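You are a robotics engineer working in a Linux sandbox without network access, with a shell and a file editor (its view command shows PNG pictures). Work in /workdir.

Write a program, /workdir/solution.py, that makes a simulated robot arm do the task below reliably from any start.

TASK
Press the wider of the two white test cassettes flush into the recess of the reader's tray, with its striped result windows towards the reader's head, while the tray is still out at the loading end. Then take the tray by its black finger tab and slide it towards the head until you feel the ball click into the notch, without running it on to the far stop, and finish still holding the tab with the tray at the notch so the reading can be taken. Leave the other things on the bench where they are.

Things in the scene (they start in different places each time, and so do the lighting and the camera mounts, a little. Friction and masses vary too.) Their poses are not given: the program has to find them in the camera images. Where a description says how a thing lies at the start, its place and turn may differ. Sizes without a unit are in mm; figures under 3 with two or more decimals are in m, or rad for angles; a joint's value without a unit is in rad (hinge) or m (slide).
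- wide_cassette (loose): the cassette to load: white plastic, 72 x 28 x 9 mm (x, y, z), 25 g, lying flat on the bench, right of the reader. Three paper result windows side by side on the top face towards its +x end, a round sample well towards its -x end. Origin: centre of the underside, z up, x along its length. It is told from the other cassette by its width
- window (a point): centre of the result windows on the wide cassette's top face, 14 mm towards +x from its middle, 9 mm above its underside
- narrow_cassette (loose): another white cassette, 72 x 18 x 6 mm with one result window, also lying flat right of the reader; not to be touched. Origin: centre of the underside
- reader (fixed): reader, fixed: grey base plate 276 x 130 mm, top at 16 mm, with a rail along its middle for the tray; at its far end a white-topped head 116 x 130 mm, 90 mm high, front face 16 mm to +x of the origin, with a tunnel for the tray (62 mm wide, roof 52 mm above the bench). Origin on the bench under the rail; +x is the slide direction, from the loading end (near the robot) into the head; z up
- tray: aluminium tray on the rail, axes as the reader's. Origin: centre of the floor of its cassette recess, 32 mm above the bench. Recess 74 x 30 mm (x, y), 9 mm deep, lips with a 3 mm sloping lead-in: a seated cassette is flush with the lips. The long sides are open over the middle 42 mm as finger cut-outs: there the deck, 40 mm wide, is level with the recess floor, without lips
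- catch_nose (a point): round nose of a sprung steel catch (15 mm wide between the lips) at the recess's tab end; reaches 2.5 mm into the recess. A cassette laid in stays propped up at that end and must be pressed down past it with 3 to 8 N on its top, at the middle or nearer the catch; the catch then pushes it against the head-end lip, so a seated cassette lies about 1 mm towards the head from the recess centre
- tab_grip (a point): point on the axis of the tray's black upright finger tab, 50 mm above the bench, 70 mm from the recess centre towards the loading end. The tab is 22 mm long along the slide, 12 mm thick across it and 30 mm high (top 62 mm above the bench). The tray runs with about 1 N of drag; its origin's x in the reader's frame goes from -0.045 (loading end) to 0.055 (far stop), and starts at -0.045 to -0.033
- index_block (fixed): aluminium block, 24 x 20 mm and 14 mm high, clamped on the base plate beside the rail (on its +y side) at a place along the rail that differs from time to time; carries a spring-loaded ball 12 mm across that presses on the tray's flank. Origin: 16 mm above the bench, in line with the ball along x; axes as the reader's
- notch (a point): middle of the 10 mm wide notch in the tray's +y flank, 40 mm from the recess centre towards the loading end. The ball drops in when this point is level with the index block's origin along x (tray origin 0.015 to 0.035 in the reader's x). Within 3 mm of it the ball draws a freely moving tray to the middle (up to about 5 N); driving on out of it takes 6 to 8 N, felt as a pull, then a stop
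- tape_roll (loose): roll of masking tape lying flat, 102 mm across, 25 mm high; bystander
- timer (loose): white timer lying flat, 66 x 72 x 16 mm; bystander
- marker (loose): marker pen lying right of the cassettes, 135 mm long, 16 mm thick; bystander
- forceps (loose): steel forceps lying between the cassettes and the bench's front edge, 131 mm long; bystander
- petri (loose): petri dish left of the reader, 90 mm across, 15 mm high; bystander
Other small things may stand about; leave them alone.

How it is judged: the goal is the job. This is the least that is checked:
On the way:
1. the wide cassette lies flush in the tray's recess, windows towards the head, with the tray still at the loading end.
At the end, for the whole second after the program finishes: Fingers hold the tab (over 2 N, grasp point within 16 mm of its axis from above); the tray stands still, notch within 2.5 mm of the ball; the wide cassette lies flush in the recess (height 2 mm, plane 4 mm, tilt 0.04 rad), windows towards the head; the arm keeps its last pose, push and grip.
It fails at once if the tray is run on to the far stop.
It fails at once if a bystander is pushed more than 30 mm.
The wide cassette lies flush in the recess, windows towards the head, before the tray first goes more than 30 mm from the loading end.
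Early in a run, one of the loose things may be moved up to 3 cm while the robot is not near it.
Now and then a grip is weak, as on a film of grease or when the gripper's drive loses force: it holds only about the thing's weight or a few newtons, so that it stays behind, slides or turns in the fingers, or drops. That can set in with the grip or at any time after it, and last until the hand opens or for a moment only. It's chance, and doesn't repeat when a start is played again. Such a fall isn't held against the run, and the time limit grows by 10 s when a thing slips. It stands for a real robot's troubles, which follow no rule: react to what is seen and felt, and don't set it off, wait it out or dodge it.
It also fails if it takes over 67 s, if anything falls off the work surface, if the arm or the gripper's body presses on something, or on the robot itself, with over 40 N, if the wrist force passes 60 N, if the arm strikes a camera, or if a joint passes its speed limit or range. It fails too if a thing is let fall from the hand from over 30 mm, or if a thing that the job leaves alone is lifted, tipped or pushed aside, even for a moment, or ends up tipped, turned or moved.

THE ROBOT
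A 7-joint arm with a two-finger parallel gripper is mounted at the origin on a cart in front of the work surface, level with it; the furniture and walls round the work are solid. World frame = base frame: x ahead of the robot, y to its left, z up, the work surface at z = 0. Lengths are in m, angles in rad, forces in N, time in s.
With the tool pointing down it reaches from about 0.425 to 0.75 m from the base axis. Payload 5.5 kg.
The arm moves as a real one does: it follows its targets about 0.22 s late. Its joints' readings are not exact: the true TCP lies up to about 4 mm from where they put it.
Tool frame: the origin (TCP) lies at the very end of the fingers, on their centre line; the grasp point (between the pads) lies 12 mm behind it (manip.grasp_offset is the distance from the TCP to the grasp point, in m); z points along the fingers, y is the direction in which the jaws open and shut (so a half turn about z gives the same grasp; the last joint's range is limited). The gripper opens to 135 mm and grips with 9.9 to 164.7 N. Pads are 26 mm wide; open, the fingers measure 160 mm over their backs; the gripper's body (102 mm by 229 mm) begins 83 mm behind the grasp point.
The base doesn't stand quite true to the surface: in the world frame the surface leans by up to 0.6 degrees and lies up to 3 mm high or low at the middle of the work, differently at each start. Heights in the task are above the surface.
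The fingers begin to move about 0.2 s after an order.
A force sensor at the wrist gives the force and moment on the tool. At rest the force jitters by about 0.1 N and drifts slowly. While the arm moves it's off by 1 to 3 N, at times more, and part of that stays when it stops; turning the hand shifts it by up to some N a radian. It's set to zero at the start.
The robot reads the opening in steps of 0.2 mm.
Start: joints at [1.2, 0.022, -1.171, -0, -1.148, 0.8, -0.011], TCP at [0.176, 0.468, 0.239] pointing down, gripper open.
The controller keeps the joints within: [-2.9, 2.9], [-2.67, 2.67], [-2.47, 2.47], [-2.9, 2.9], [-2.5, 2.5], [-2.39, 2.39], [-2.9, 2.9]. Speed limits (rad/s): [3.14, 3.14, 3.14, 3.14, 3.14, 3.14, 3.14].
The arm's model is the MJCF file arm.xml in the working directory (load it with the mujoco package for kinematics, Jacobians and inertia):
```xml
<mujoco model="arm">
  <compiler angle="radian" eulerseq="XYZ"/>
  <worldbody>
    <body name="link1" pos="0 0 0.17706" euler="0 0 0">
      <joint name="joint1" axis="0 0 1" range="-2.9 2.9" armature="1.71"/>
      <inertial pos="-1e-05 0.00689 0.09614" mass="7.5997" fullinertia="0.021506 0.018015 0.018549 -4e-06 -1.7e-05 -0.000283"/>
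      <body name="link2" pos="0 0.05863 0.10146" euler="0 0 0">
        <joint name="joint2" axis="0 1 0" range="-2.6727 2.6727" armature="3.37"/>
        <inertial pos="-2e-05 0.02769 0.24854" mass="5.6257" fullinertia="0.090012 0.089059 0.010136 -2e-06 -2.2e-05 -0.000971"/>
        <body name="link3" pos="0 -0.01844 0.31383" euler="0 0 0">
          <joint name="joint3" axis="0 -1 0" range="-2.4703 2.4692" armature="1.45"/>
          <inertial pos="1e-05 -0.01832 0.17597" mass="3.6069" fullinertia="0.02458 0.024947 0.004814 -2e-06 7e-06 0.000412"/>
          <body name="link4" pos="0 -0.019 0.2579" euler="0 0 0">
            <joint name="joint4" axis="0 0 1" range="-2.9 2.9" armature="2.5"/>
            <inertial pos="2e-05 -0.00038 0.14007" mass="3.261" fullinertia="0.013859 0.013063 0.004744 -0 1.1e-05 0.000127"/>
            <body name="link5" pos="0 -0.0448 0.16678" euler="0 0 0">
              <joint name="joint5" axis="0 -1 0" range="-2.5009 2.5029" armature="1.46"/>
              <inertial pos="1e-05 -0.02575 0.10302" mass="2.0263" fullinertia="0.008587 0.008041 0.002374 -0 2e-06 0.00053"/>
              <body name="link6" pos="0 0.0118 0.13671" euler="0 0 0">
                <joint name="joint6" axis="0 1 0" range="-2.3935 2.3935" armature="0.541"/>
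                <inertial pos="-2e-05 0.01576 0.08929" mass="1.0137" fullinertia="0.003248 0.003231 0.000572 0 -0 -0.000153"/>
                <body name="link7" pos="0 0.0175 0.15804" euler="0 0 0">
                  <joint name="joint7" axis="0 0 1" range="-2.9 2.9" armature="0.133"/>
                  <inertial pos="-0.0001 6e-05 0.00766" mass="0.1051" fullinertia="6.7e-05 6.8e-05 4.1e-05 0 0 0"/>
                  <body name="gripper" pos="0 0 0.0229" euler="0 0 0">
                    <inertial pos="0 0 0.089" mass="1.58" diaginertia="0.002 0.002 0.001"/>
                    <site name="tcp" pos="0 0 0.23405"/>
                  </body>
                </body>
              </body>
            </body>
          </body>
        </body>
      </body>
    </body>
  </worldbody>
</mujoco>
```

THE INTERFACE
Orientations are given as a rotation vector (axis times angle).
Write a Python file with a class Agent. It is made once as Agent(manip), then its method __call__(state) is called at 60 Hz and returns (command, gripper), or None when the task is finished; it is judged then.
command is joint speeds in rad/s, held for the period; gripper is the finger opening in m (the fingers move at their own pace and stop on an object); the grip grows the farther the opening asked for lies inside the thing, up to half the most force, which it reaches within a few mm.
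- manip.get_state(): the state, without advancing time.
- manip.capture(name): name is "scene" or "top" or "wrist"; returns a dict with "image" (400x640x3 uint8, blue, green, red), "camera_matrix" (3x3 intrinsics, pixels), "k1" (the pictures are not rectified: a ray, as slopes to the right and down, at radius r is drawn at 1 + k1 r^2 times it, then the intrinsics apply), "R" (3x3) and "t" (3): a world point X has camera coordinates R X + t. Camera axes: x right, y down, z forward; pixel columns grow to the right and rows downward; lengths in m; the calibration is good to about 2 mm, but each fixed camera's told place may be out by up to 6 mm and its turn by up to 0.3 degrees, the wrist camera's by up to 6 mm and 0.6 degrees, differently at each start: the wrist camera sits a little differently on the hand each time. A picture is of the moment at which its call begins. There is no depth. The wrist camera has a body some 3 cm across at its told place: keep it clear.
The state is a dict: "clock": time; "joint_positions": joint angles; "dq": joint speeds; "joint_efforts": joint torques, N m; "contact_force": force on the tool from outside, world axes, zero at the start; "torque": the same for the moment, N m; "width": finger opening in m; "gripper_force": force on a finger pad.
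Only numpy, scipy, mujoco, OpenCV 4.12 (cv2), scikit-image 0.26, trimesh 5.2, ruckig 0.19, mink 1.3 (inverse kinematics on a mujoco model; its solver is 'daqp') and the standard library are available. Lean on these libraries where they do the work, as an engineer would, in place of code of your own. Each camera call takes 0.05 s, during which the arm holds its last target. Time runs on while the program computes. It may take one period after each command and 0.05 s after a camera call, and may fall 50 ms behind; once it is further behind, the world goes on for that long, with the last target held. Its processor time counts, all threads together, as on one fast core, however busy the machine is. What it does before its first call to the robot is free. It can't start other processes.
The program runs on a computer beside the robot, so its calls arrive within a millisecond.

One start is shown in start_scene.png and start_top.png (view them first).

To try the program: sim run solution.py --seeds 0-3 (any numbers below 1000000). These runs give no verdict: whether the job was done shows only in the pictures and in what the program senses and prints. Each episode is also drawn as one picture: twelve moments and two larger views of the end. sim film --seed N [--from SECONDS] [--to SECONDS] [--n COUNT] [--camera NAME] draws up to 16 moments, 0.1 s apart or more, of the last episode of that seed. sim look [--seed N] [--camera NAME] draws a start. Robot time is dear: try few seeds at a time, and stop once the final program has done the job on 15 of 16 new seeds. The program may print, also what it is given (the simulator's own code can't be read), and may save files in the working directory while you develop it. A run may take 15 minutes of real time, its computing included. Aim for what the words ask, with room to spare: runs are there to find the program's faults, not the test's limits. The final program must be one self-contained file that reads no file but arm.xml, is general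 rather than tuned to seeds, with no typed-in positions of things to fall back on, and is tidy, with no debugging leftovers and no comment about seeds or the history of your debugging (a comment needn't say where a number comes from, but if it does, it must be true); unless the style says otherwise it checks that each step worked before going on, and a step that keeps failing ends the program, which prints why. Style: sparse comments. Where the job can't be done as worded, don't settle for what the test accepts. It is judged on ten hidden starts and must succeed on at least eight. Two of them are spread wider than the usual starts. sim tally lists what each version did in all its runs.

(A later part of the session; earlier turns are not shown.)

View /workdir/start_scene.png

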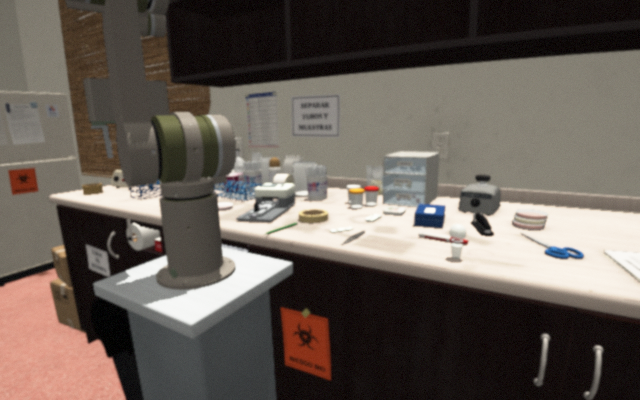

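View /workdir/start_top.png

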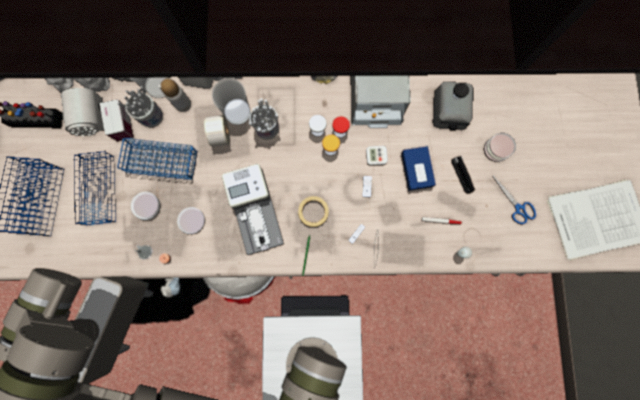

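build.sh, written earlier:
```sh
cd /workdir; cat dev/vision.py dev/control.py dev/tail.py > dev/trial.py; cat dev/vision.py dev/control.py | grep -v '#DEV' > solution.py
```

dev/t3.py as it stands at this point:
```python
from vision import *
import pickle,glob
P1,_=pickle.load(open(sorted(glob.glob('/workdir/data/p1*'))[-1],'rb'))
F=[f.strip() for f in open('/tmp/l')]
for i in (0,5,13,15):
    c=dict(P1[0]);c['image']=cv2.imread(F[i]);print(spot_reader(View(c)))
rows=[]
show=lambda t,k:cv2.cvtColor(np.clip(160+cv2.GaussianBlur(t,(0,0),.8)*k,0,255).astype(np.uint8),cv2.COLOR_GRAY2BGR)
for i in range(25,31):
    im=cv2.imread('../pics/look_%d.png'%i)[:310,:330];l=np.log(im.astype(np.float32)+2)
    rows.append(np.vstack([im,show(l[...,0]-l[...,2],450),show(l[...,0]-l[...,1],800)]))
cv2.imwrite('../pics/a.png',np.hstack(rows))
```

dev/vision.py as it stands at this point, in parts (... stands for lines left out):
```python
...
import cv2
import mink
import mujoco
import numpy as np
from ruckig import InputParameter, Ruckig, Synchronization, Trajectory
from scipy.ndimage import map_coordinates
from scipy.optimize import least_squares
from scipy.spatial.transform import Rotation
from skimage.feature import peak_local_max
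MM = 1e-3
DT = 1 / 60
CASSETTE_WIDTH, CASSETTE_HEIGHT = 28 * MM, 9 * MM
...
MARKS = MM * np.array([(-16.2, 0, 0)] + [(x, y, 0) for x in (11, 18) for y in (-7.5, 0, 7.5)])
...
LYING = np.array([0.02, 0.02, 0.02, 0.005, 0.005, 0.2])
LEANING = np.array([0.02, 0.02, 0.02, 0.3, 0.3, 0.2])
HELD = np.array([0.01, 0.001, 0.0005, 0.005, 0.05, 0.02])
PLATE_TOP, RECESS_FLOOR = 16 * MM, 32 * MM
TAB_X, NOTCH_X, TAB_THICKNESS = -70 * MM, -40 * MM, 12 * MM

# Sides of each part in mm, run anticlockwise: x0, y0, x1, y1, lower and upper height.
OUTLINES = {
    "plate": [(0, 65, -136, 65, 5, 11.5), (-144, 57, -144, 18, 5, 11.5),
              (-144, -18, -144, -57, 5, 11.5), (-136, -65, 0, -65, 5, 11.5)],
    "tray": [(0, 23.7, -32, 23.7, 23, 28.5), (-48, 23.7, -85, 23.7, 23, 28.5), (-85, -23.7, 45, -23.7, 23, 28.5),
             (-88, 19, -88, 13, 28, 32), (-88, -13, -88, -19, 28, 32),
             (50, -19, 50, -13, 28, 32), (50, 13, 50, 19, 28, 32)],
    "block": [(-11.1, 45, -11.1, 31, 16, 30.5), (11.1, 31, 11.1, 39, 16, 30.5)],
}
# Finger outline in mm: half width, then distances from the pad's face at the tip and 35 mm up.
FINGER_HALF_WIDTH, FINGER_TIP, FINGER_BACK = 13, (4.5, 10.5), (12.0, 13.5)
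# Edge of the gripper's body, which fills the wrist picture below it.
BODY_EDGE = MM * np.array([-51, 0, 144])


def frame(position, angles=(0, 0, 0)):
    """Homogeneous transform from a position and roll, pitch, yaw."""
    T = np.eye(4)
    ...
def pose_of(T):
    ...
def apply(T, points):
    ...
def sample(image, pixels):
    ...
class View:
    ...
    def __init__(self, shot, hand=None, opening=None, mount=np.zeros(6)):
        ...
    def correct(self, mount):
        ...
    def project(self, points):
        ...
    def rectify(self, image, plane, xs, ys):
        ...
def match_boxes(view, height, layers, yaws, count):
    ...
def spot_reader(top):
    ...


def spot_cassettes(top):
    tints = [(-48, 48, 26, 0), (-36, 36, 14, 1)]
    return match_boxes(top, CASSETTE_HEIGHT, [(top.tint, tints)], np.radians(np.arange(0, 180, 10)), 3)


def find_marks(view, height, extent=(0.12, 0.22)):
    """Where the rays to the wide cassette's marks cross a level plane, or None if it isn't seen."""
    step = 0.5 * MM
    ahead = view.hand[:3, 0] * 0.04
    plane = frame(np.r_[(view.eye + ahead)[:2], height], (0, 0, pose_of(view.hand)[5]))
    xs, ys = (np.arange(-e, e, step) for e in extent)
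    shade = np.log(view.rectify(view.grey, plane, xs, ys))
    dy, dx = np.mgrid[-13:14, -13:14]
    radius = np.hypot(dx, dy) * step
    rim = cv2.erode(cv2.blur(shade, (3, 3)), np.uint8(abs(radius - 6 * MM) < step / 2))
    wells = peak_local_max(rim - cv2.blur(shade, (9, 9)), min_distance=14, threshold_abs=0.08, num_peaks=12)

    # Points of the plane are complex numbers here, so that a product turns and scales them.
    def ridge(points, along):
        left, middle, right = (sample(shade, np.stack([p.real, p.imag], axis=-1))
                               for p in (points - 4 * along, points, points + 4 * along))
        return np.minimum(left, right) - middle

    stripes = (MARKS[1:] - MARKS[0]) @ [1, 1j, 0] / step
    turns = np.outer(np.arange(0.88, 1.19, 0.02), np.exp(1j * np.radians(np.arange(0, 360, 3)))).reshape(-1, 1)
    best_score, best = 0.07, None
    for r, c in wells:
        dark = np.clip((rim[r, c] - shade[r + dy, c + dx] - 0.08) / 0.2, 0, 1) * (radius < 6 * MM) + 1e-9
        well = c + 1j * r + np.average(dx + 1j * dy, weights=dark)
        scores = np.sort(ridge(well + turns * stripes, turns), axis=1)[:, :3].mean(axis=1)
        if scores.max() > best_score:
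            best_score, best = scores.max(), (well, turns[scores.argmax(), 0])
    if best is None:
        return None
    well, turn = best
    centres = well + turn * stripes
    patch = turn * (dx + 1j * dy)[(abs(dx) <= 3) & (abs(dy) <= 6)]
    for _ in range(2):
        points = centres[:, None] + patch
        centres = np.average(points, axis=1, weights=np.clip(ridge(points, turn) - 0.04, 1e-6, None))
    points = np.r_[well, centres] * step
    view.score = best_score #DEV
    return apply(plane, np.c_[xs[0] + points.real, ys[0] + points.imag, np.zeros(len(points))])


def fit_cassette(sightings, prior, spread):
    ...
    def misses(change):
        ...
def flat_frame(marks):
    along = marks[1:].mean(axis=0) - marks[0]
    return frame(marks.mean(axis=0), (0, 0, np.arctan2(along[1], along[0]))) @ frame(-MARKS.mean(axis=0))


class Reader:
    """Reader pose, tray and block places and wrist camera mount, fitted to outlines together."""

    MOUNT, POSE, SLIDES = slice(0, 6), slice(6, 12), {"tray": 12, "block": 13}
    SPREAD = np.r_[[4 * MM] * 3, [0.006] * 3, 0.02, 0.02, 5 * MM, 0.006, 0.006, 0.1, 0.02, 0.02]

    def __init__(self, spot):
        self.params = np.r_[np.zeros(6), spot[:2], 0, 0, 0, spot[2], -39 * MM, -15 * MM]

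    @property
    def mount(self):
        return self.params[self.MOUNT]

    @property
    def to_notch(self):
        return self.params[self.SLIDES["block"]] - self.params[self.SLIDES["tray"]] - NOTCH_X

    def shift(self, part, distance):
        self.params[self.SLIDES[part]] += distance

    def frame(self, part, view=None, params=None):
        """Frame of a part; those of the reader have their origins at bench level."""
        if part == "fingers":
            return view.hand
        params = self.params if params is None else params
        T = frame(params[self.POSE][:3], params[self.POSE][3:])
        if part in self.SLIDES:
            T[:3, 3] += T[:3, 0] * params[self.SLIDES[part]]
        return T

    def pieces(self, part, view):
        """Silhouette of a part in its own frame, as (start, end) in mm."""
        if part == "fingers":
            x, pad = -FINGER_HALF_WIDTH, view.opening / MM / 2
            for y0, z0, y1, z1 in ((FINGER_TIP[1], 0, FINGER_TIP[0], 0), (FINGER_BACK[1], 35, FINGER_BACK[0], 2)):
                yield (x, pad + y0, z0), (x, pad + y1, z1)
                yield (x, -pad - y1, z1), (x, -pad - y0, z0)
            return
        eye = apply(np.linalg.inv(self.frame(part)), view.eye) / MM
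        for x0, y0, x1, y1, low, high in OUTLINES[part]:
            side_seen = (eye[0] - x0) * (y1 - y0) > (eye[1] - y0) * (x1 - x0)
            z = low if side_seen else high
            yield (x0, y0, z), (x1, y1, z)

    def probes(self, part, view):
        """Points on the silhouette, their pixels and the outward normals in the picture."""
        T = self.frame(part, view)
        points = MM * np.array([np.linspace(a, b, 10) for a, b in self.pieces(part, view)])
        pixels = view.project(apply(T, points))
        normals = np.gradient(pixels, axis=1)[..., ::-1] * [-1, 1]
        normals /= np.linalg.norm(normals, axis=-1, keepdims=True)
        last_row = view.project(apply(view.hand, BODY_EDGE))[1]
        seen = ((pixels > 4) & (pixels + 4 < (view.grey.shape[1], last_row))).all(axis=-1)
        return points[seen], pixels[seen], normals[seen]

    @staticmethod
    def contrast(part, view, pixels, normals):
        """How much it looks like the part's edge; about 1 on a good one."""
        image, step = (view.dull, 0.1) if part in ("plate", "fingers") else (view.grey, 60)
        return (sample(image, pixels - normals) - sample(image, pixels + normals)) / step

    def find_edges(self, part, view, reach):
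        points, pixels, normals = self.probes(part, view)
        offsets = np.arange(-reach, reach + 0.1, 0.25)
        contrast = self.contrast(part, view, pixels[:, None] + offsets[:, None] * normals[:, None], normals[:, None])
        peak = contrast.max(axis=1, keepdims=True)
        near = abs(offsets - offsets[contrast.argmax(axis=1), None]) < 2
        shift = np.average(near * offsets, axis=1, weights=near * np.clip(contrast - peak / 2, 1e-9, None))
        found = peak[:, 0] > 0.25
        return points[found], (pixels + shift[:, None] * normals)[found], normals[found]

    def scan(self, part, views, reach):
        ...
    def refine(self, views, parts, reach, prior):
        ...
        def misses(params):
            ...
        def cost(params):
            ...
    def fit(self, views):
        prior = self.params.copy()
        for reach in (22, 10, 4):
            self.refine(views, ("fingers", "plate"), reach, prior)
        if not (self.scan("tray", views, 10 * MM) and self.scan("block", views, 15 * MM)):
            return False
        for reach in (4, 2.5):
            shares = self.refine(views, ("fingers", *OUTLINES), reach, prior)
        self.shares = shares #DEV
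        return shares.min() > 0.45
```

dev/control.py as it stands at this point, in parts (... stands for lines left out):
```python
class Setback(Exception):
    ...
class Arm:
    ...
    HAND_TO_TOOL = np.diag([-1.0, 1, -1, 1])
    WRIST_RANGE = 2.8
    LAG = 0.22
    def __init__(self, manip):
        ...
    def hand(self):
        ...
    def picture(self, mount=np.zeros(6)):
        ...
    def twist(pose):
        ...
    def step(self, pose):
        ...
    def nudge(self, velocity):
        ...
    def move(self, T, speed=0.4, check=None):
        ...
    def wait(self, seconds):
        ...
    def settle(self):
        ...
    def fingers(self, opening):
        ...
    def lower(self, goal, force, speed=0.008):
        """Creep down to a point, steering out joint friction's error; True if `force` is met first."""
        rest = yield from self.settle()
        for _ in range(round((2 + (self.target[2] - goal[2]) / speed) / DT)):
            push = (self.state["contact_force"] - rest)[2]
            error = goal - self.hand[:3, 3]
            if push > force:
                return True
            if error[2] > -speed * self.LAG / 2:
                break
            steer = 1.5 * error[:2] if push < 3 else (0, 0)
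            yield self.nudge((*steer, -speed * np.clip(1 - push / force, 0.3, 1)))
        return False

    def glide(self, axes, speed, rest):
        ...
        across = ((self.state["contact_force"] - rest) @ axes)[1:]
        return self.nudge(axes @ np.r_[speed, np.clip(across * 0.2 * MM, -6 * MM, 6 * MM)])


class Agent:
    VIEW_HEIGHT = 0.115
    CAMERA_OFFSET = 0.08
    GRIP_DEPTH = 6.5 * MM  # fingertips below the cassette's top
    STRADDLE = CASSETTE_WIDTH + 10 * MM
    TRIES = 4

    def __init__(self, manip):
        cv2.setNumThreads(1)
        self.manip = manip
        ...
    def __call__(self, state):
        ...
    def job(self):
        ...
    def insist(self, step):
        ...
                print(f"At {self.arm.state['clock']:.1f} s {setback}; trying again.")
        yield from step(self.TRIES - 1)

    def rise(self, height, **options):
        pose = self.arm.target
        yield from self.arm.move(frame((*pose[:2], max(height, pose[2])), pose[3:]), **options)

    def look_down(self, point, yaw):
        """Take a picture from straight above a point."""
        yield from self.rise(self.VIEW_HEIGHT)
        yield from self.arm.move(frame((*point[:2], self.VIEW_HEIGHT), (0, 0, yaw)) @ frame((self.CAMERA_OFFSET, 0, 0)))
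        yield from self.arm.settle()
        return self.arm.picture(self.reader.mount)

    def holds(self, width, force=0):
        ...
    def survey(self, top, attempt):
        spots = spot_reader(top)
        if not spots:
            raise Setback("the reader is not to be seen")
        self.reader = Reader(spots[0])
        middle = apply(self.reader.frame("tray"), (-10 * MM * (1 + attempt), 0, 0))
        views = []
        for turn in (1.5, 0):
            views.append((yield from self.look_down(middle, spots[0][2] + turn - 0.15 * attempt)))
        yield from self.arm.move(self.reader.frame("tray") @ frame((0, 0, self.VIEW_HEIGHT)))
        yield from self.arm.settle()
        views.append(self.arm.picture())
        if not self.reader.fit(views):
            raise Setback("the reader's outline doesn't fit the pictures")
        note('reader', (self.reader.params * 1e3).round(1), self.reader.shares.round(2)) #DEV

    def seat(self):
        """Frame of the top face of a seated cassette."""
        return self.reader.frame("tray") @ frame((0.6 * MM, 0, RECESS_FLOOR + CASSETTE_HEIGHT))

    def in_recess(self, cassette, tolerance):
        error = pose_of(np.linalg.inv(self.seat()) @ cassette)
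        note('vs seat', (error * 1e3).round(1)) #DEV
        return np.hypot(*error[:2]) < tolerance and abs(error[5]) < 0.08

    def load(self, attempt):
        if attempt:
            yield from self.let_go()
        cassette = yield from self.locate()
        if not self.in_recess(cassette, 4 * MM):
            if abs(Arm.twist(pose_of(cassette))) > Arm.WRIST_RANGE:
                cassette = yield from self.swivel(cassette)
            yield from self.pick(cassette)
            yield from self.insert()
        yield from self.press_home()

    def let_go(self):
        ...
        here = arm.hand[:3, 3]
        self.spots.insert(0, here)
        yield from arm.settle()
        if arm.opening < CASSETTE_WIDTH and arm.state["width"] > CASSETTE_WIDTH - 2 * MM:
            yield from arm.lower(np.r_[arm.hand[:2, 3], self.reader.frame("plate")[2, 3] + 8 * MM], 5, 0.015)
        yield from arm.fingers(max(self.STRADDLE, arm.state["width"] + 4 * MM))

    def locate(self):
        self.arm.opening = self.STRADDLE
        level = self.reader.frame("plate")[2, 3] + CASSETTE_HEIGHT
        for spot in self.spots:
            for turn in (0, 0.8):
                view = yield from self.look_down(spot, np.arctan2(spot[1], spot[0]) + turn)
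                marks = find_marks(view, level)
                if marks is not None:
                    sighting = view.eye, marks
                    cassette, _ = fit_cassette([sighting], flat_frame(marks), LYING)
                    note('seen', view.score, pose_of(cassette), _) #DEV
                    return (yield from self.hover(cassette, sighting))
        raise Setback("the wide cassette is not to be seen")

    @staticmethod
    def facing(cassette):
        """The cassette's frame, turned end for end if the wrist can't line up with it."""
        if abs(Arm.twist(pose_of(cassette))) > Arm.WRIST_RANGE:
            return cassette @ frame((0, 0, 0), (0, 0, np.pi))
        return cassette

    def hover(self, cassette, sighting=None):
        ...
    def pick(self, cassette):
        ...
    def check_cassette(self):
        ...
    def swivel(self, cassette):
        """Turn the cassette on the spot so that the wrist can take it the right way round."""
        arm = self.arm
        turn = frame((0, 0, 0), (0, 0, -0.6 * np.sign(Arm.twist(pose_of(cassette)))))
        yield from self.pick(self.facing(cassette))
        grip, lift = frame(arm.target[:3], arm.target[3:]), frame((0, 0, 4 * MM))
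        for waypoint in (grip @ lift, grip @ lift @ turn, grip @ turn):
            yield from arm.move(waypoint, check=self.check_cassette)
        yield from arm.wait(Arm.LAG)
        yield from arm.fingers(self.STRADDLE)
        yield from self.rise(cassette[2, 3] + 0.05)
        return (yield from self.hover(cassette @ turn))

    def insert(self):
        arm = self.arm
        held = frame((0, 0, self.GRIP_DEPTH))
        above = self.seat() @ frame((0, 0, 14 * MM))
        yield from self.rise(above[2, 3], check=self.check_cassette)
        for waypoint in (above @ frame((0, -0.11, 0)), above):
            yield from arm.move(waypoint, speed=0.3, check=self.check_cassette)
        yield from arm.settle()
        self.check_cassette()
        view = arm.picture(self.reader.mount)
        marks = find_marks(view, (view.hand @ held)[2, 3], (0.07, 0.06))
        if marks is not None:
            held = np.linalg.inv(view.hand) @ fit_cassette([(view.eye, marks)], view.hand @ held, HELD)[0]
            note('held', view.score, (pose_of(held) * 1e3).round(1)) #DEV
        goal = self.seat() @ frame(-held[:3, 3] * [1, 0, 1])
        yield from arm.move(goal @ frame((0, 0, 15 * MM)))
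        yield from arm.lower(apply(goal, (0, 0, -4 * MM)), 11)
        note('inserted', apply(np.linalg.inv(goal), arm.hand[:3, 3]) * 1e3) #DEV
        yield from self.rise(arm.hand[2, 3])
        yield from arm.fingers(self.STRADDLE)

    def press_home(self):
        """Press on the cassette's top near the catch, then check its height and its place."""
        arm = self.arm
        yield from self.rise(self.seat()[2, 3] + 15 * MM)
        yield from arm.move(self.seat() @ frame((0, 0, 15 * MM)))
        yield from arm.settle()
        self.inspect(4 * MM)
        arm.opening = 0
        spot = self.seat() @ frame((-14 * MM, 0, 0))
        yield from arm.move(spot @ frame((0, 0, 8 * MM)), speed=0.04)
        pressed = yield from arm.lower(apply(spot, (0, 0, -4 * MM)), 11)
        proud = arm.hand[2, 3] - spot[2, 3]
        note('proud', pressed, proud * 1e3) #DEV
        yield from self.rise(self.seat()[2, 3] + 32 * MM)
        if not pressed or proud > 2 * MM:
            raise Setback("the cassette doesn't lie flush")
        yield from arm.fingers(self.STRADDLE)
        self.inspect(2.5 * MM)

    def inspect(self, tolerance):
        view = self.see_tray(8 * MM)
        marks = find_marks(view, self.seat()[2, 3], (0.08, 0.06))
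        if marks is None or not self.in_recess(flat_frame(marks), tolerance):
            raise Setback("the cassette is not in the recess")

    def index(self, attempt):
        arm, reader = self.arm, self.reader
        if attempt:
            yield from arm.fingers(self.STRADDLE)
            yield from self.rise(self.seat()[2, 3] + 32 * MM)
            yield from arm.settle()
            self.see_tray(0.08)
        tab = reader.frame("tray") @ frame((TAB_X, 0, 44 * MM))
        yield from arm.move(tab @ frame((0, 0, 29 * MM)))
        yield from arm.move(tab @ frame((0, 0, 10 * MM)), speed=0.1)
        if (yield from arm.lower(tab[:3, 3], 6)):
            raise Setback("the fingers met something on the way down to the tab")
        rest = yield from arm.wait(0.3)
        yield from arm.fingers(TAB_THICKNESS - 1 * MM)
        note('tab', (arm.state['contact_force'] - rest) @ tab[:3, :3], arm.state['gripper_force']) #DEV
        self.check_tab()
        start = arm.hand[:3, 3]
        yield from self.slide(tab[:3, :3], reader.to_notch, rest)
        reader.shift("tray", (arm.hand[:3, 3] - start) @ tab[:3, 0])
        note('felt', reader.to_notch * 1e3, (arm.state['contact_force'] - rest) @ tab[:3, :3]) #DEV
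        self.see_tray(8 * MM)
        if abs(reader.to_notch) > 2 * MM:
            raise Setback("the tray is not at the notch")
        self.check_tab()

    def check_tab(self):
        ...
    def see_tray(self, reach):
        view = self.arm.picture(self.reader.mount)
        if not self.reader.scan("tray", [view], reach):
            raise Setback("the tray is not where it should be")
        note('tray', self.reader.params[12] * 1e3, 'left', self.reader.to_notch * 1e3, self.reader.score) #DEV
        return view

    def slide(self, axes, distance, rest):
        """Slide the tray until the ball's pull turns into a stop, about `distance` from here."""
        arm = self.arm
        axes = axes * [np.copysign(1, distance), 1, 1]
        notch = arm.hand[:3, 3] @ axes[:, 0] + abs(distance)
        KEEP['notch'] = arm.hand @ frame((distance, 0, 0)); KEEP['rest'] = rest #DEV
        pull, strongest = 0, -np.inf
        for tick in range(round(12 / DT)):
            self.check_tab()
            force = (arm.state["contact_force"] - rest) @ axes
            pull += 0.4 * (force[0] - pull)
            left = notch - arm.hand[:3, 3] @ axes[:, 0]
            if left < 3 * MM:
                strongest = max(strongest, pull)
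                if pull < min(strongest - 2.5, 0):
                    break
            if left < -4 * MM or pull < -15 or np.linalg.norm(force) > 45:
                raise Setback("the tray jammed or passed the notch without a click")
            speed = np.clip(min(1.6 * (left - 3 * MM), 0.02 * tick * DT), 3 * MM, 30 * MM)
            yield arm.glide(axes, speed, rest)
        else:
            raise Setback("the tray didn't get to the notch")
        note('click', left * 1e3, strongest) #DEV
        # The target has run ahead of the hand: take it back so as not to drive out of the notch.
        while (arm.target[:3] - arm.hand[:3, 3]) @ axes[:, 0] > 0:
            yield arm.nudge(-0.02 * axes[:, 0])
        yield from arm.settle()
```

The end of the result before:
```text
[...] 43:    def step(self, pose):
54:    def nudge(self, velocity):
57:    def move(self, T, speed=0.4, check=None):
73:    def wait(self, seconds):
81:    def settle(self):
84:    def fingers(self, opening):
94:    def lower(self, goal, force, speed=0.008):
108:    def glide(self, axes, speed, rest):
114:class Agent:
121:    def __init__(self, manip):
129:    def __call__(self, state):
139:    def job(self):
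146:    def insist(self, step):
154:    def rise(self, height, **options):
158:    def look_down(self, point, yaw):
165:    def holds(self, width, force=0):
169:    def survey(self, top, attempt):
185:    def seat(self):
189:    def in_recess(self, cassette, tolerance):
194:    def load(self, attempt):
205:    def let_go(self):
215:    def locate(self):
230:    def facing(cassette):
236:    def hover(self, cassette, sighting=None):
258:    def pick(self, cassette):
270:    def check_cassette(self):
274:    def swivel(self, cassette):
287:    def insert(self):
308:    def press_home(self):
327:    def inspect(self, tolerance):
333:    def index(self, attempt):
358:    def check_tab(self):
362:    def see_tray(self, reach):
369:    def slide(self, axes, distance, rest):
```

```bash
cd /workdir; sh dev/build.sh; sim run dev/trial.py --seeds 5-8
```

```text
seed 5: ran (32.84 s, 1.01 s of it while the program computed)
  peaks (forces smoothed over 0.04 s; joint_speed as a share of its limit): {'wrist_N': 24.21, 'joint_speed': 0.72}
  printed:
    5.7 reader [  1.9  -2.7   1.2  -0.5  -0.4   5.4 575.1 108.3   1.    2.8  -6.3 236.6 -39.7 -19.6] [1.   1.   1.   0.75]
    7.5 seen 0.104 [ 0.4634 -0.1289  0.0081  0.      0.      1.0585] 0.0
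    9.1 hover 0.59 [ 0.4636 -0.1291  0.009  -0.0001 -0.0001  1.0607] 0.143
    9.1 vs seat [-125.  -204.7  -31.4    2.7    6.2  824. ]
    12.3 grip [ 0.1364 -0.1216 -7.0339] 27.15 82.35
    17.9 inserted [-0.1578  0.3436  0.6685]
    19.7 tray -39.884 left 60.255 0.878
    19.7 vs seat [ 1.2  0.5 -0.  -2.8  6.3 -4.4]
    22.0 proud True 1.558
    23.2 tray -38.389 left 58.76 0.835
    23.2 vs seat [ 0.9  0.4 -0.  -2.8  6.3 -1.3]
    27.1 tab [ -0.963  -16.1593  -0.3124] 37.61
    30.9 click -0.005 3.134
    31.5 felt -0.118 [-5.8273  3.1782  2.0873]
    31.5 tray 21.507 left -1.136 0.919
    Done: the cassette is seated and the tray is held at the notch.
    data/r_1799216564802.pkl
seed 6: stopped at 67.00 s: out of time (67.0 s, 1.02 s of it while the program computed)
  peaks (forces smoothed over 0.04 s; joint_speed as a share of its limit): {'wrist_N': 18.02, 'joint_speed': 0.64}
  printed:
    5.6 reader [  2.2   2.9  -3.6  -4.1  -1.4  -2.6 519.3 169.2   4.   -2.2   1.9   5.1 -39.8  -7.5] [1.   1.   0.99 0.87]
    7.4 seen 0.469 [ 0.5534 -0.0701  0.0133 -0.0001 -0.0002 -3.1373] 0.0
    8.5 hover 0.646 [ 0.5534 -0.0702  0.0141 -0.     -0.002  -3.136 ] 0.096
    8.5 vs seat [   72.1  -239.6   -31.3    -2.3    -0.1 -3141.1]
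    11.7 grip [ 0.0343 -0.4672 -7.1325] 26.969 82.347
    17.8 hover 0.408 [ 0.5537 -0.0701  0.0137 -0.0005  0.0001 -2.5342] 0.151
    21.4 grip [-0.3013 -0.1835 -7.147 ] 27.15 82.35
    24.8 held 0.584 [ 0.7  0.   6.5  0.  -8.2  0.2]
    27.9 inserted [0.2514 0.0348 0.8674]
    29.8 tray -39.742 left 72.239 0.899
    29.8 vs seat [ 1.3  0.5  0.   2.2 -1.9 -3.8]
    32.1 proud True 1.081
    33.2 tray -44.255 left 76.751 0.493
    33.2 vs seat [ 7.1  0.7  0.   2.2 -1.9  0.7]
    At 33.2 s the cassette is not in the recess; trying again.
    36.0 seen 0.459 [ 0.4818  0.1698  0.0454  0.     -0.0001  0.0043] 0.0
    37.1 hover 0.616 [0.4817 0.1696 0.0473 0.0001 0.0008 0.0045] 0.075
    37.1 vs seat [ 6.   0.5  2.3  2.3 -1.1 -0.6]
    40.4 grip [ 0.021  -0.0734 -7.1736] 26.969 82.357
    42.8 held 0.655 [ 0.3 -0.1  6.5 -0.1  5.1  1.4]
    45.9 inserted [-0.3442  0.7071  1.614 ]
    47.8 tray -44.837 left 77.333 0.882
    47.8 vs seat [ 1.5  0.7  0.   2.2 -1.9 -2. ]
    50.1 proud True 1.1
    51.2 tray -49.197 left 81.693 0.483
    51.2 vs seat [ 7.2  0.7  0.   2.2 -1.9 -0.5]
    At 51.2 s the cassette is not in the recess; trying again.
    54.0 seen 0.457 [ 0.4769  0.1697  0.0456  0.     -0.0001  0.003 ] 0.0
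    55.2 hover 0.6 [ 0.4768  0.1695  0.0474 -0.0004  0.0008  0.0046] 0.075
    55.2 vs seat [ 6.1  0.4  2.3  1.9 -1.  -0.5]
    58.4 grip [-0.0198  0.0382 -7.1668] 26.969 82.356
    60.8 held 0.538 [ 0.2 -0.1  6.5  0.3 -0.2 -0.4]
    62.9 inserted [1.4094 0.3457 8.9129]
    64.7 tray -48.684 left 81.181 0.629
    64.7 vs seat [  3.6   0.8   0.    2.2  -1.8 -12.3]
seed 7: ran (33.27 s, 1.1 s of it while the program computed)
  peaks (forces smoothed over 0.04 s; joint_speed as a share of its limit): {'wrist_N': 23.14, 'joint_speed': 0.57}
  printed:
    5.7 reader [ -1.8   1.9  -1.1  -6.3   2.2  -4.8 585.3 138.7   3.4   4.8  -4.9 265.7 -42.1 -14.9] [1.   1.   0.96 0.92]
    7.5 seen 0.473 [ 0.413  -0.0648  0.0093  0.     -0.0001  0.5135] 0.0
    8.7 hover 0.634 [ 0.4132 -0.0651  0.0115  0.0004 -0.0007  0.5131] 0.225
    8.7 vs seat [-178.  -151.4  -31.1   -3.1    5.3  247.4]
    11.8 grip [-0.1085 -0.3066 -7.2092] 27.15 82.352
    14.6 held 0.874 [  0.4  -0.    6.6   0.  -13.2   1.7]
    17.7 inserted [ 0.1015 -0.3843  0.8354]
    19.6 tray -42.099 left 67.208 0.876
    19.6 vs seat [ 1.4 -0.2 -0.  -4.8  4.9  1.2]
    21.8 proud True 1.573
    23.0 tray -40.852 left 65.961 0.737
    23.0 vs seat [ 1.6 -0.2 -0.  -4.8  4.9  0.5]
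    26.9 tab [ 0.1928 11.0097 -0.0497] 37.81
    31.4 click 0.566 3.608
    31.9 felt 0.42 [-6.4127 -3.6776  9.9136]
    31.9 tray 25.155 left -0.046 0.341
    Done: the cassette is seated and the tray is held at the notch.
    data/r_1799216562914.pkl
seed 8: stopped at 67.00 s: out of time (67.0 s, 1.03 s of it while the program computed)
  peaks (forces smoothed over 0.04 s; joint_speed as a share of its limit): {'wrist_N': 21.16, 'joint_speed': 0.64}
  printed:
    5.6 reader [ -2.3   3.4  -0.7  -2.9   4.9   7.3 529.7 258.6   0.4  -5.8   0.2 -32.4 -42.6 -11.7] [0.98 1.   1.   0.97]
    8.1 seen 0.267 [ 0.4378 -0.225   0.0108 -0.     -0.      2.7468] 0.0
    9.2 hover 0.59 [ 0.4377 -0.2251  0.012  -0.0002 -0.0009  2.7443] 0.116
    9.2 vs seat [ -34.3 -486.5  -32.2   -5.7   -2.7 2776.7]
    12.4 grip [ 0.1014  0.0628 -7.1768] 26.969 82.345
    20.7 hover 0.627 [ 0.4377 -0.2249  0.0097  0.0003  0.0012 -2.9398] 0.195
    24.2 grip [-0.3507 -0.295  -7.1454] 27.331 82.346
    27.9 held 0.449 [  1.    0.1   6.6  -0.1 -18.3   0.9]
    31.1 inserted [ 0.261   0.1329 -0.7372]
    33.1 tray -43.292 left 71.575 0.859
    33.1 vs seat [ 1.   0.5  0.   5.8 -0.2 -1.6]
    35.4 proud True 1.372
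    36.5 tray -48.711 left 76.994 0.525
    36.5 vs seat [ 7.   0.8  0.   5.8 -0.2  1.5]
    At 36.5 s the cassette is not in the recess; trying again.
    39.3 seen 0.254 [ 0.4877  0.2608  0.0412 -0.      0.0001 -0.0257] 0.0
    40.5 hover 0.478 [ 0.4876  0.2606  0.0435 -0.0003  0.0015 -0.0289] 0.187
    40.5 vs seat [5.9 0.5 2.2 5.5 1.3 3.5]
    43.8 grip [ 0.0606 -0.1083 -7.1945] 26.969 82.347
    46.2 held 0.478 [ 0.3 -0.1  6.5  0.2  1.1 -1.3]
    48.2 inserted [0.7169 0.5997 8.9673]
    50.0 tray -50.511 left 78.794 0.452
    50.0 vs seat [  5.7   0.9   0.    5.8  -0.1 -14.5]
    At 50.0 s the cassette is not in the recess; trying again.
    52.9 seen 0.406 [ 0.4833  0.2609  0.0439 -0.      0.0001 -0.0446] 0.0
    54.1 hover 0.404 [ 0.4833  0.2608  0.0461 -0.0001  0.0066 -0.0453] 0.254
    54.1 vs seat [  3.5   0.5   4.7   5.7   6.5 -12.9]
    55.3 tray -51.473 left 79.756 0.498
    55.3 vs seat [  6.7   0.9   0.    5.8  -0.1 -18.3]
    At 55.3 s the cassette is not in the recess; trying again.
    58.1 seen 0.399 [ 0.4833  0.2609  0.0444  0.      0.     -0.0453] 0.0
    59.4 hover 0.477 [ 0.4833  0.2608  0.0462 -0.0004  0.007  -0.0444] 0.267
    59.4 vs seat [  4.4   0.5   4.8   5.5   6.8 -12. ]
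    62.8 grip [-0.0078 -0.0392 -7.7334] 27.331 82.347
    65.2 held 0.427 [ 1.3  0.1  6.5 -0.3 95.6  0.5]
seed 5 drawn, picture: /workdir/pics/film_14_5.png
seed 6 drawn, picture: /workdir/pics/film_14_6.png
seed 7 drawn, picture: /workdir/pics/film_14_7.png
seed 8 drawn, picture: /workdir/pics/film_14_8.png
4 run
```

```bash
cd /workdir; sed -i "s/> 50: print/> 50 or st['clock'] > KEEP.get('limit', 66): print/" dev/tail.py; sim film --seed 6 --from 29.7 --to 33.2 --n 2 --camera wrist; python - <<'E'
import pickle,cv2,numpy as np
rows=[]
for f in ('data/r_1799216564802.pkl','data/r_1799216562914.pkl'):
    P=pickle.load(open(f,'rb'))[0]
    im=[cv2.resize(P[i]['image'][60:300,240:460],None,fx=3,fy=3,interpolation=cv2.INTER_CUBIC) for i in (4,6,-2,-1)]
    rows+=im
cv2.imwrite('pics/a.png',np.vstack([np.hstack(rows[:3]),np.hstack([rows[3],rows[6],rows[7]])]))
E
```

View /workdir/pics/a.png

```text
picture: /workdir/pics/part_1_6.png
```

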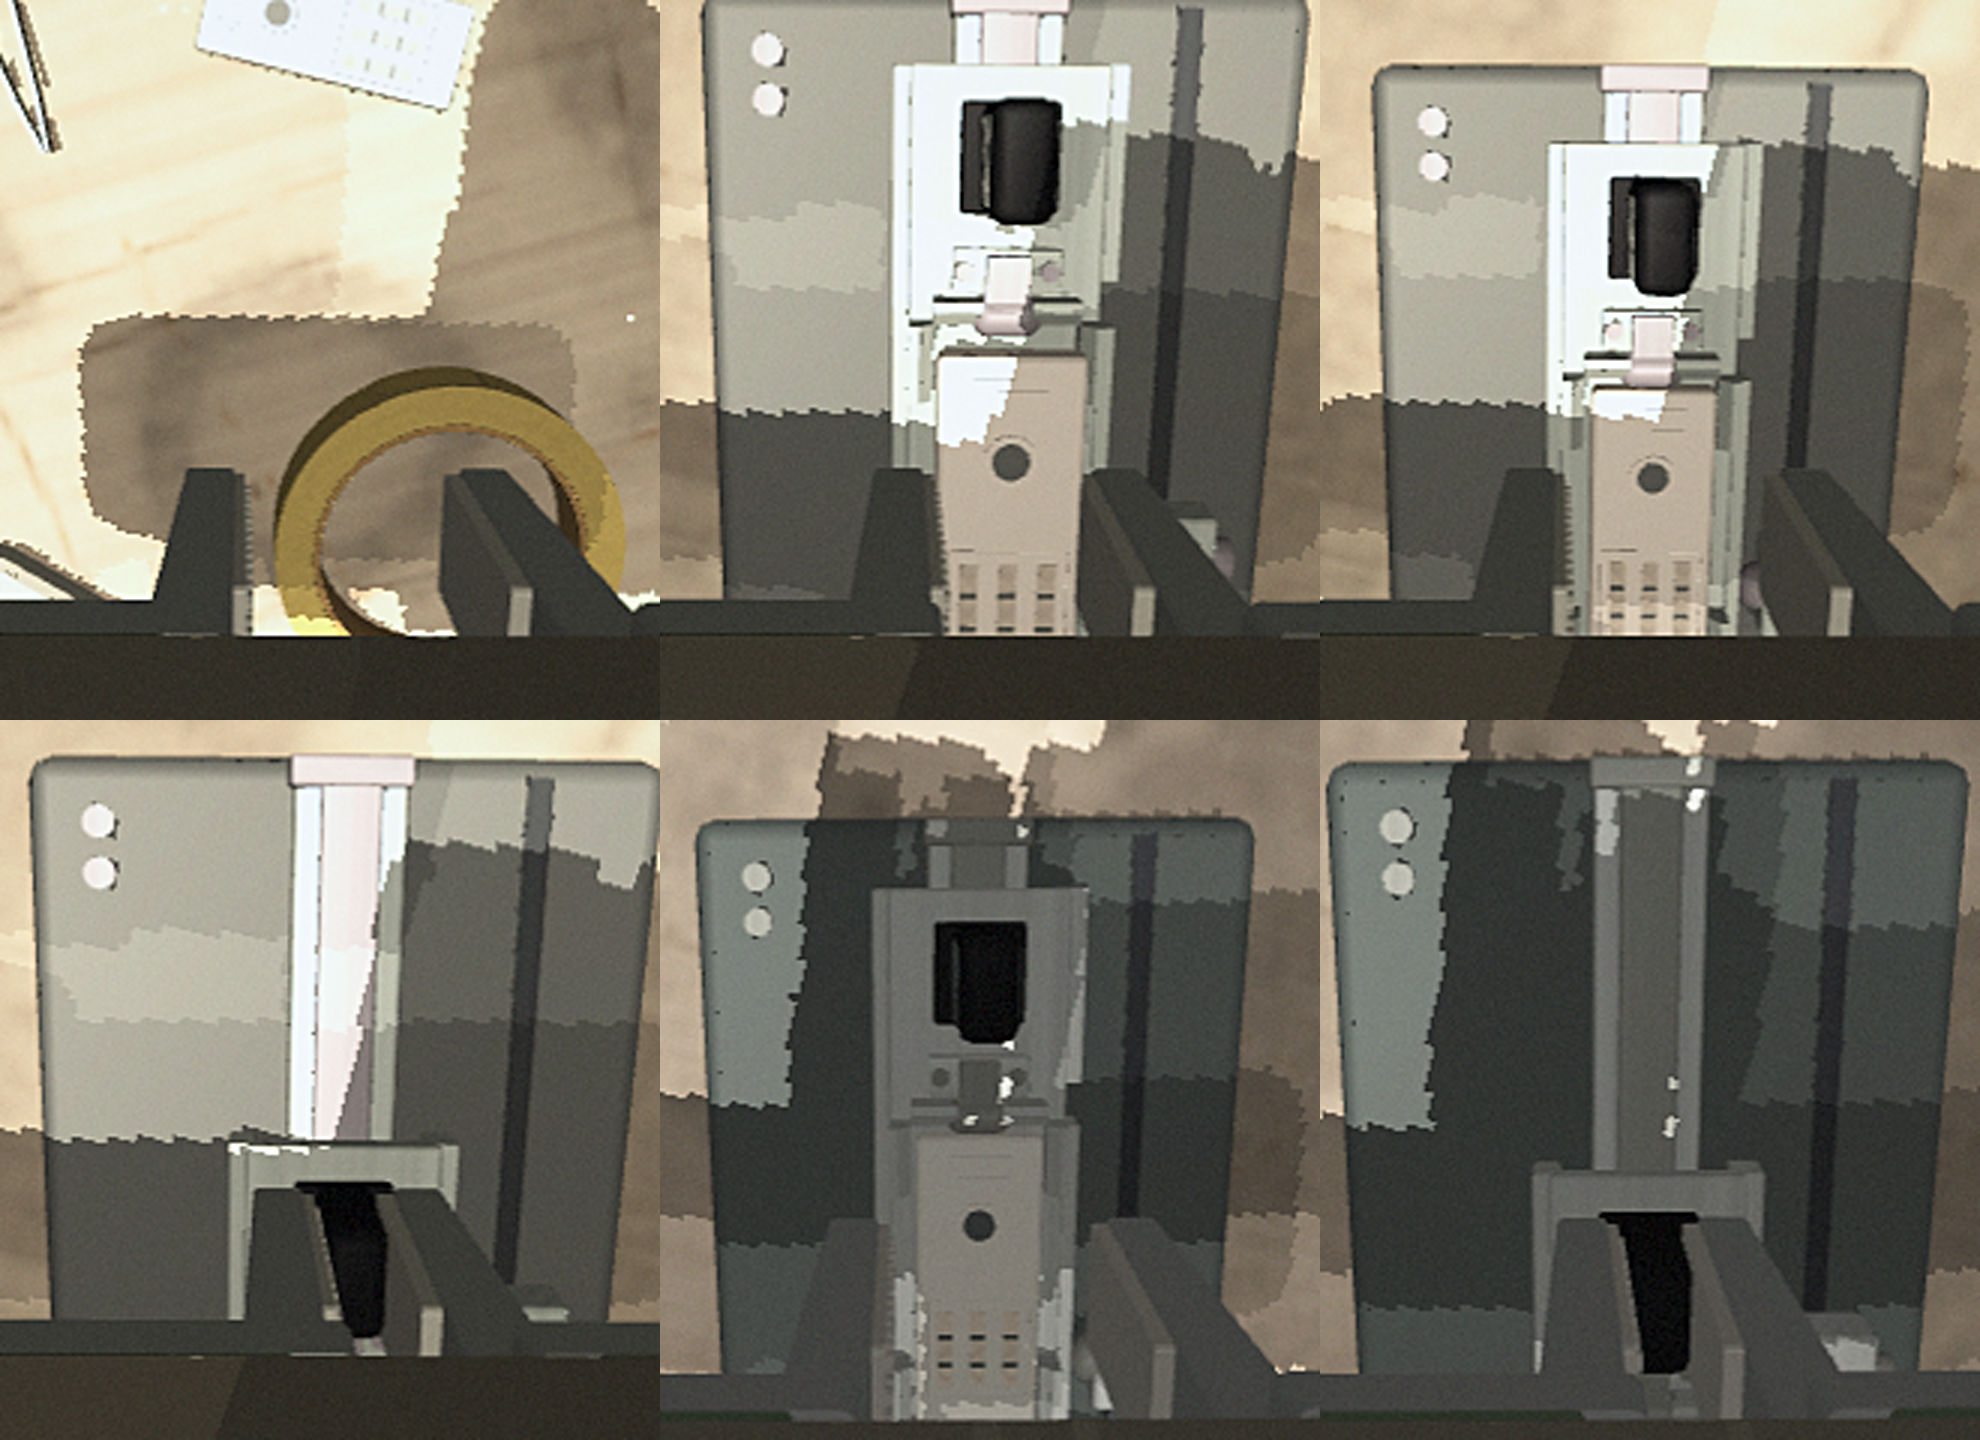

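```bash
cd /workdir/dev; cat > ed.py <<'E'
class F:
    def __init__(s,n): s.n='/workdir/dev/'+n; s.s=open(s.n).read()
    def rep(s,a,b): assert a in s.s,a; s.s=s.s.replace(a,b)
    def between(s,a,b,new):
        i=s.s.index(a);j=s.s.index(b,i) if b else len(s.s);s.s=s.s[:i]+new+s.s[j:]
    def save(s): open(s.n,'w').write(s.s)
E
python - <<'E'
from ed import F
f=F('vision.py')
f.between('OUTLINES = {','# Finger outline','''OUTLINES = {
    "plate": [(0, 65, -136, 65, 4, 10.2), (-144, 57, -144, 18, 4, 10.2),
              (-144, -18, -144, -57, 4, 10.2), (-136, -65, 0, -65, 4, 10.2)],
    "tray": [(0, 23.7, -32, 23.7, 22, 27.2), (-48, 23.7, -85, 23.7, 22, 27.2), (-85, -23.7, 45, -23.7, 22, 27.2),
             (-88, 19, -88, 13, 27, 30.7), (-88, -13, -88, -19, 27, 30.7),
             (50, -19, 50, -13, 27, 30.7), (50, 13, 50, 19, 27, 30.7)],
    "tab": [(-81, -6.5, -81, -9, 32, 34)],
    "block": [(-11.1, 45, -11.1, 31, 16, 29.5), (11.1, 31, 11.1, 39, 16, 29.5)],
}
''')
f.rep('{"tray": 12, "block": 13}','{"tray": 12, "tab": 12, "block": 13}')
f.between('        image, step = (view.dull','    def find_edges','''        image = view.dull if part in ("plate", "fingers") else view.grey
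        inside, outside = sample(image, pixels - normals), sample(image, pixels + normals)
        if part == "tab":
            return np.log(outside / inside) / 2
        return (inside - outside) / (60 if image is view.grey else 0.1)

''')
f.rep('("fingers", *OUTLINES)','("fingers", "plate", "tray", "block")')
f.rep('def find_marks(view, height, extent=(0.12, 0.22)):','def find_marks(view, height, extent=(0.09, 0.08), darkness=0.15):')
f.rep('best_score, best = 0.07, None','best_score, best = darkness, None')
f.save()
f=F('control.py')
f.between('    def locate','    @staticmethod\n    def facing','''    def locate(self):
        level = self.reader.frame("plate")[2, 3] + CASSETTE_HEIGHT
        for spot in self.spots:
            # The second look has the hand above the spot, to shade a cassette washed out by glare.
            for turn, ahead in ((0, self.CAMERA_OFFSET), (0.5, 0.01)):
                view = yield from self.look_down(spot, np.arctan2(spot[1], spot[0]) + turn, ahead)
                marks = find_marks(view, level, extent=(0.12, 0.22), darkness=0.07)
                if marks is None:
                    continue
                cassette, _ = fit_cassette([(view.eye, marks)], flat_frame(marks), LYING)
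                note('seen', view.score, pose_of(cassette)) #DEV
                cassette = yield from self.triangulate(cassette, (view.eye, marks))
                if cassette is not None:
                    return cassette
        raise Setback("the wide cassette is not to be seen")

''')
f.between('    def hover','    def pick','''    def hover(self, cassette, offset=(0.012, 0)):
        """Sight the cassette from close by, lined up with it; None if it isn't seen."""
        above = self.facing(cassette) @ frame((*offset, 0.05))
        x, y, _ = apply(np.linalg.inv(self.reader.frame("plate")), above[:3, 3])
        if x > -0.03 and abs(y) < 0.11:  # next to the reader's head
            above[2, 3] = self.VIEW_HEIGHT
        elif abs(y) < 0.11:
            above[2, 3] = max(above[2, 3], 0.085)
        yield from self.arm.move(above)
        yield from self.arm.settle()
        view = self.arm.picture(self.reader.mount)
        marks = find_marks(view, cassette[2, 3])
        note('hover', getattr(view, 'score', None)) #DEV
        return None if marks is None else (view.eye, marks)

    def triangulate(self, cassette, earlier):
        """The cassette's frame once two sightings in a row agree on it, else None."""
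        for offset in ((0.012, 0), (0.04, 0.05), (0.012, 0)):
            sighting = yield from self.hover(cassette, offset)
            if sighting is None:
                continue
            cassette = flat_frame(sighting[1])
            if np.linalg.norm((earlier[0] - sighting[0])[:2]) > 0.04:
                for spread in (LYING, LEANING):
                    fitted, misfit = fit_cassette([earlier, sighting], cassette, spread)
                    note('fit', pose_of(fitted), misfit * 1e3) #DEV
                    if misfit < 0.35 * MM:
                        return fitted
            earlier = sighting
        return None

''')
f.rep('''        return (yield from self.hover(cassette @ turn))''','''        sighting = yield from self.hover(cassette @ turn)
        if sighting is None or abs(Arm.twist(pose_of(flat_frame(sighting[1])))) > Arm.WRIST_RANGE:
            raise Setback("the cassette didn't turn with the hand")
        return flat_frame(sighting[1])''')
f.between('    def look_down','        yield from self.arm.settle()','''    def look_down(self, point, yaw, ahead=CAMERA_OFFSET):
        """Take a picture with the hand `ahead` of a point."""
        yield from self.rise(self.VIEW_HEIGHT)
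        yield from self.arm.move(frame((*point[:2], self.VIEW_HEIGHT), (0, 0, yaw)) @ frame((ahead, 0, 0)))
''')
f.rep("[2, 3], (0.07, 0.06))","[2, 3])")
f.rep("frame((0.6 * MM, 0, RECESS","frame((0.8 * MM, 0, RECESS")
f.rep("GRIP_DEPTH = 6.5","GRIP_DEPTH = 7")
f.rep("-speed * self.LAG / 2","-speed * self.LAG")
f.rep("goal @ frame((0, 0, 15 * MM))","goal @ frame((0, 0, 13 * MM))")
f.between('    def press_home','        if (yield from arm.lower(tab','''    def press_home(self):
        """Check the cassette's place, press on its top near the catch, and check its height."""
        arm = self.arm
        yield from self.rise(self.seat()[2, 3] + 18 * MM)
        yield from arm.move(self.seat() @ frame((6 * MM, 0, 18 * MM)))
        yield from arm.settle()
        marks = find_marks(self.see_tray(8 * MM), self.seat()[2, 3], darkness=0.07)
        if marks is None or not self.in_recess(flat_frame(marks)):
            raise Setback("the cassette is not in the recess")
        arm.opening = 0
        spot = self.seat() @ frame((-14 * MM, 0, 0))
        yield from arm.move(spot @ frame((0, 0, 10 * MM)), speed=0.05)
        pressed = yield from arm.lower(apply(spot, (0, 0, -4 * MM)), 11)
        proud = arm.hand[2, 3] - spot[2, 3]
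        note('proud', pressed, proud * 1e3) #DEV
        yield from self.rise(self.seat()[2, 3] + 32 * MM)
        if not pressed or proud > 1.5 * MM:
            raise Setback("the cassette doesn't lie flush")

    def index(self, attempt):
        arm, reader = self.arm, self.reader
        grip = frame((TAB_X, 0, 44 * MM))
        arm.opening = self.STRADDLE
        if attempt:
            yield from arm.fingers(self.STRADDLE)
            yield from self.rise(self.seat()[2, 3] + 32 * MM)
        else:
            yield from arm.move(reader.frame("tray") @ grip @ frame((0, 0, 29 * MM)))
        yield from arm.settle()
        self.see_tray(0.09 if attempt else 8 * MM)
        tab = reader.frame("tray") @ grip
        yield from arm.move(tab @ frame((0, 0, 29 * MM)))
        yield from arm.move(tab @ frame((0, 0, 10 * MM)), speed=0.1)
''')
f.rep("def in_recess(self, cassette, tolerance)","def in_recess(self, cassette)");f.rep("< tolerance and","< 4 * MM and");f.rep("in_recess(cassette, 4 * MM)","in_recess(cassette)")
f.rep('scan("tray", [view], reach)','scan("tab", [view], reach)')
f.rep('''            yield arm.nudge(-0.02 * axes[:, 0])
''','''            yield arm.nudge(-0.02 * axes[:, 0])
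        yield from arm.wait(Arm.LAG)
        for _ in range(round(1 / DT)):
            if (arm.state["contact_force"] - rest) @ axes[:, 0] > -3:
                break
            yield arm.glide(axes, -3 * MM, rest)
''')
f.save()
E
cat > t4.py <<'E'
from vision import *
import pickle,glob
np.set_printoptions(precision=2,suppress=True,linewidth=170)
for f in sorted(glob.glob('../data/r_*')):
    P,L,K,par=pickle.load(open(f,'rb'))
    if len(P)<6: continue
    vs=[View(c,c['hand'],c['st']['width']) for c in P[1:]]
    r=Reader(spot_reader(View(P[0]))[0]);print(f,r.fit(vs[:3]),r.params[6:]*1e3);s=r.params[12];o=[]
    for v in vs[:3]+vs[-4:]:
        r.params[12]=s;v.correct(r.mount);r.scan('tab',[v],.09);o.append('%.1f(%.2f)'%((r.params[12]-s)*1e3,r.score))
    print(*o,'left',r.to_notch*1e3)
E
python t4.py
```

```text
../data/r_1799215241356.pkl True [ 575.06  164.72    6.12    2.18   -0.92 -193.64  -41.64  -11.34]
0.3(0.64) nan(nan) 0.4(0.93) 0.2(0.83) -0.1(0.78) 0.6(0.94) 70.3(0.88) left 0.013645523061898979
../data/r_1799216562914.pkl True [585.25 138.7    4.64   4.79  -3.7  265.82 -42.15 -15.02]
0.1(0.54) nan(nan) -0.0(0.77) -0.0(0.85) 0.0(0.83) 1.3(0.86) 67.2(0.93) left -0.09361999904392015
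../data/r_1799216564802.pkl True [575.11 108.32   2.33   2.87  -6.67 236.57 -39.69 -19.65]
-14.3(0.74) nan(nan) -0.0(0.62) 20.7(0.84) -0.3(0.79) 0.9(0.72) 60.2(0.96) left -0.18401267863414617
/workdir/dev/vision.py:272: RuntimeWarning: Mean of empty slice.
  score = np.hstack(votes).mean(axis=1)
numpy/_core/_methods.py:136: RuntimeWarning: invalid value encountered in divide
  ret = um.true_divide(
```

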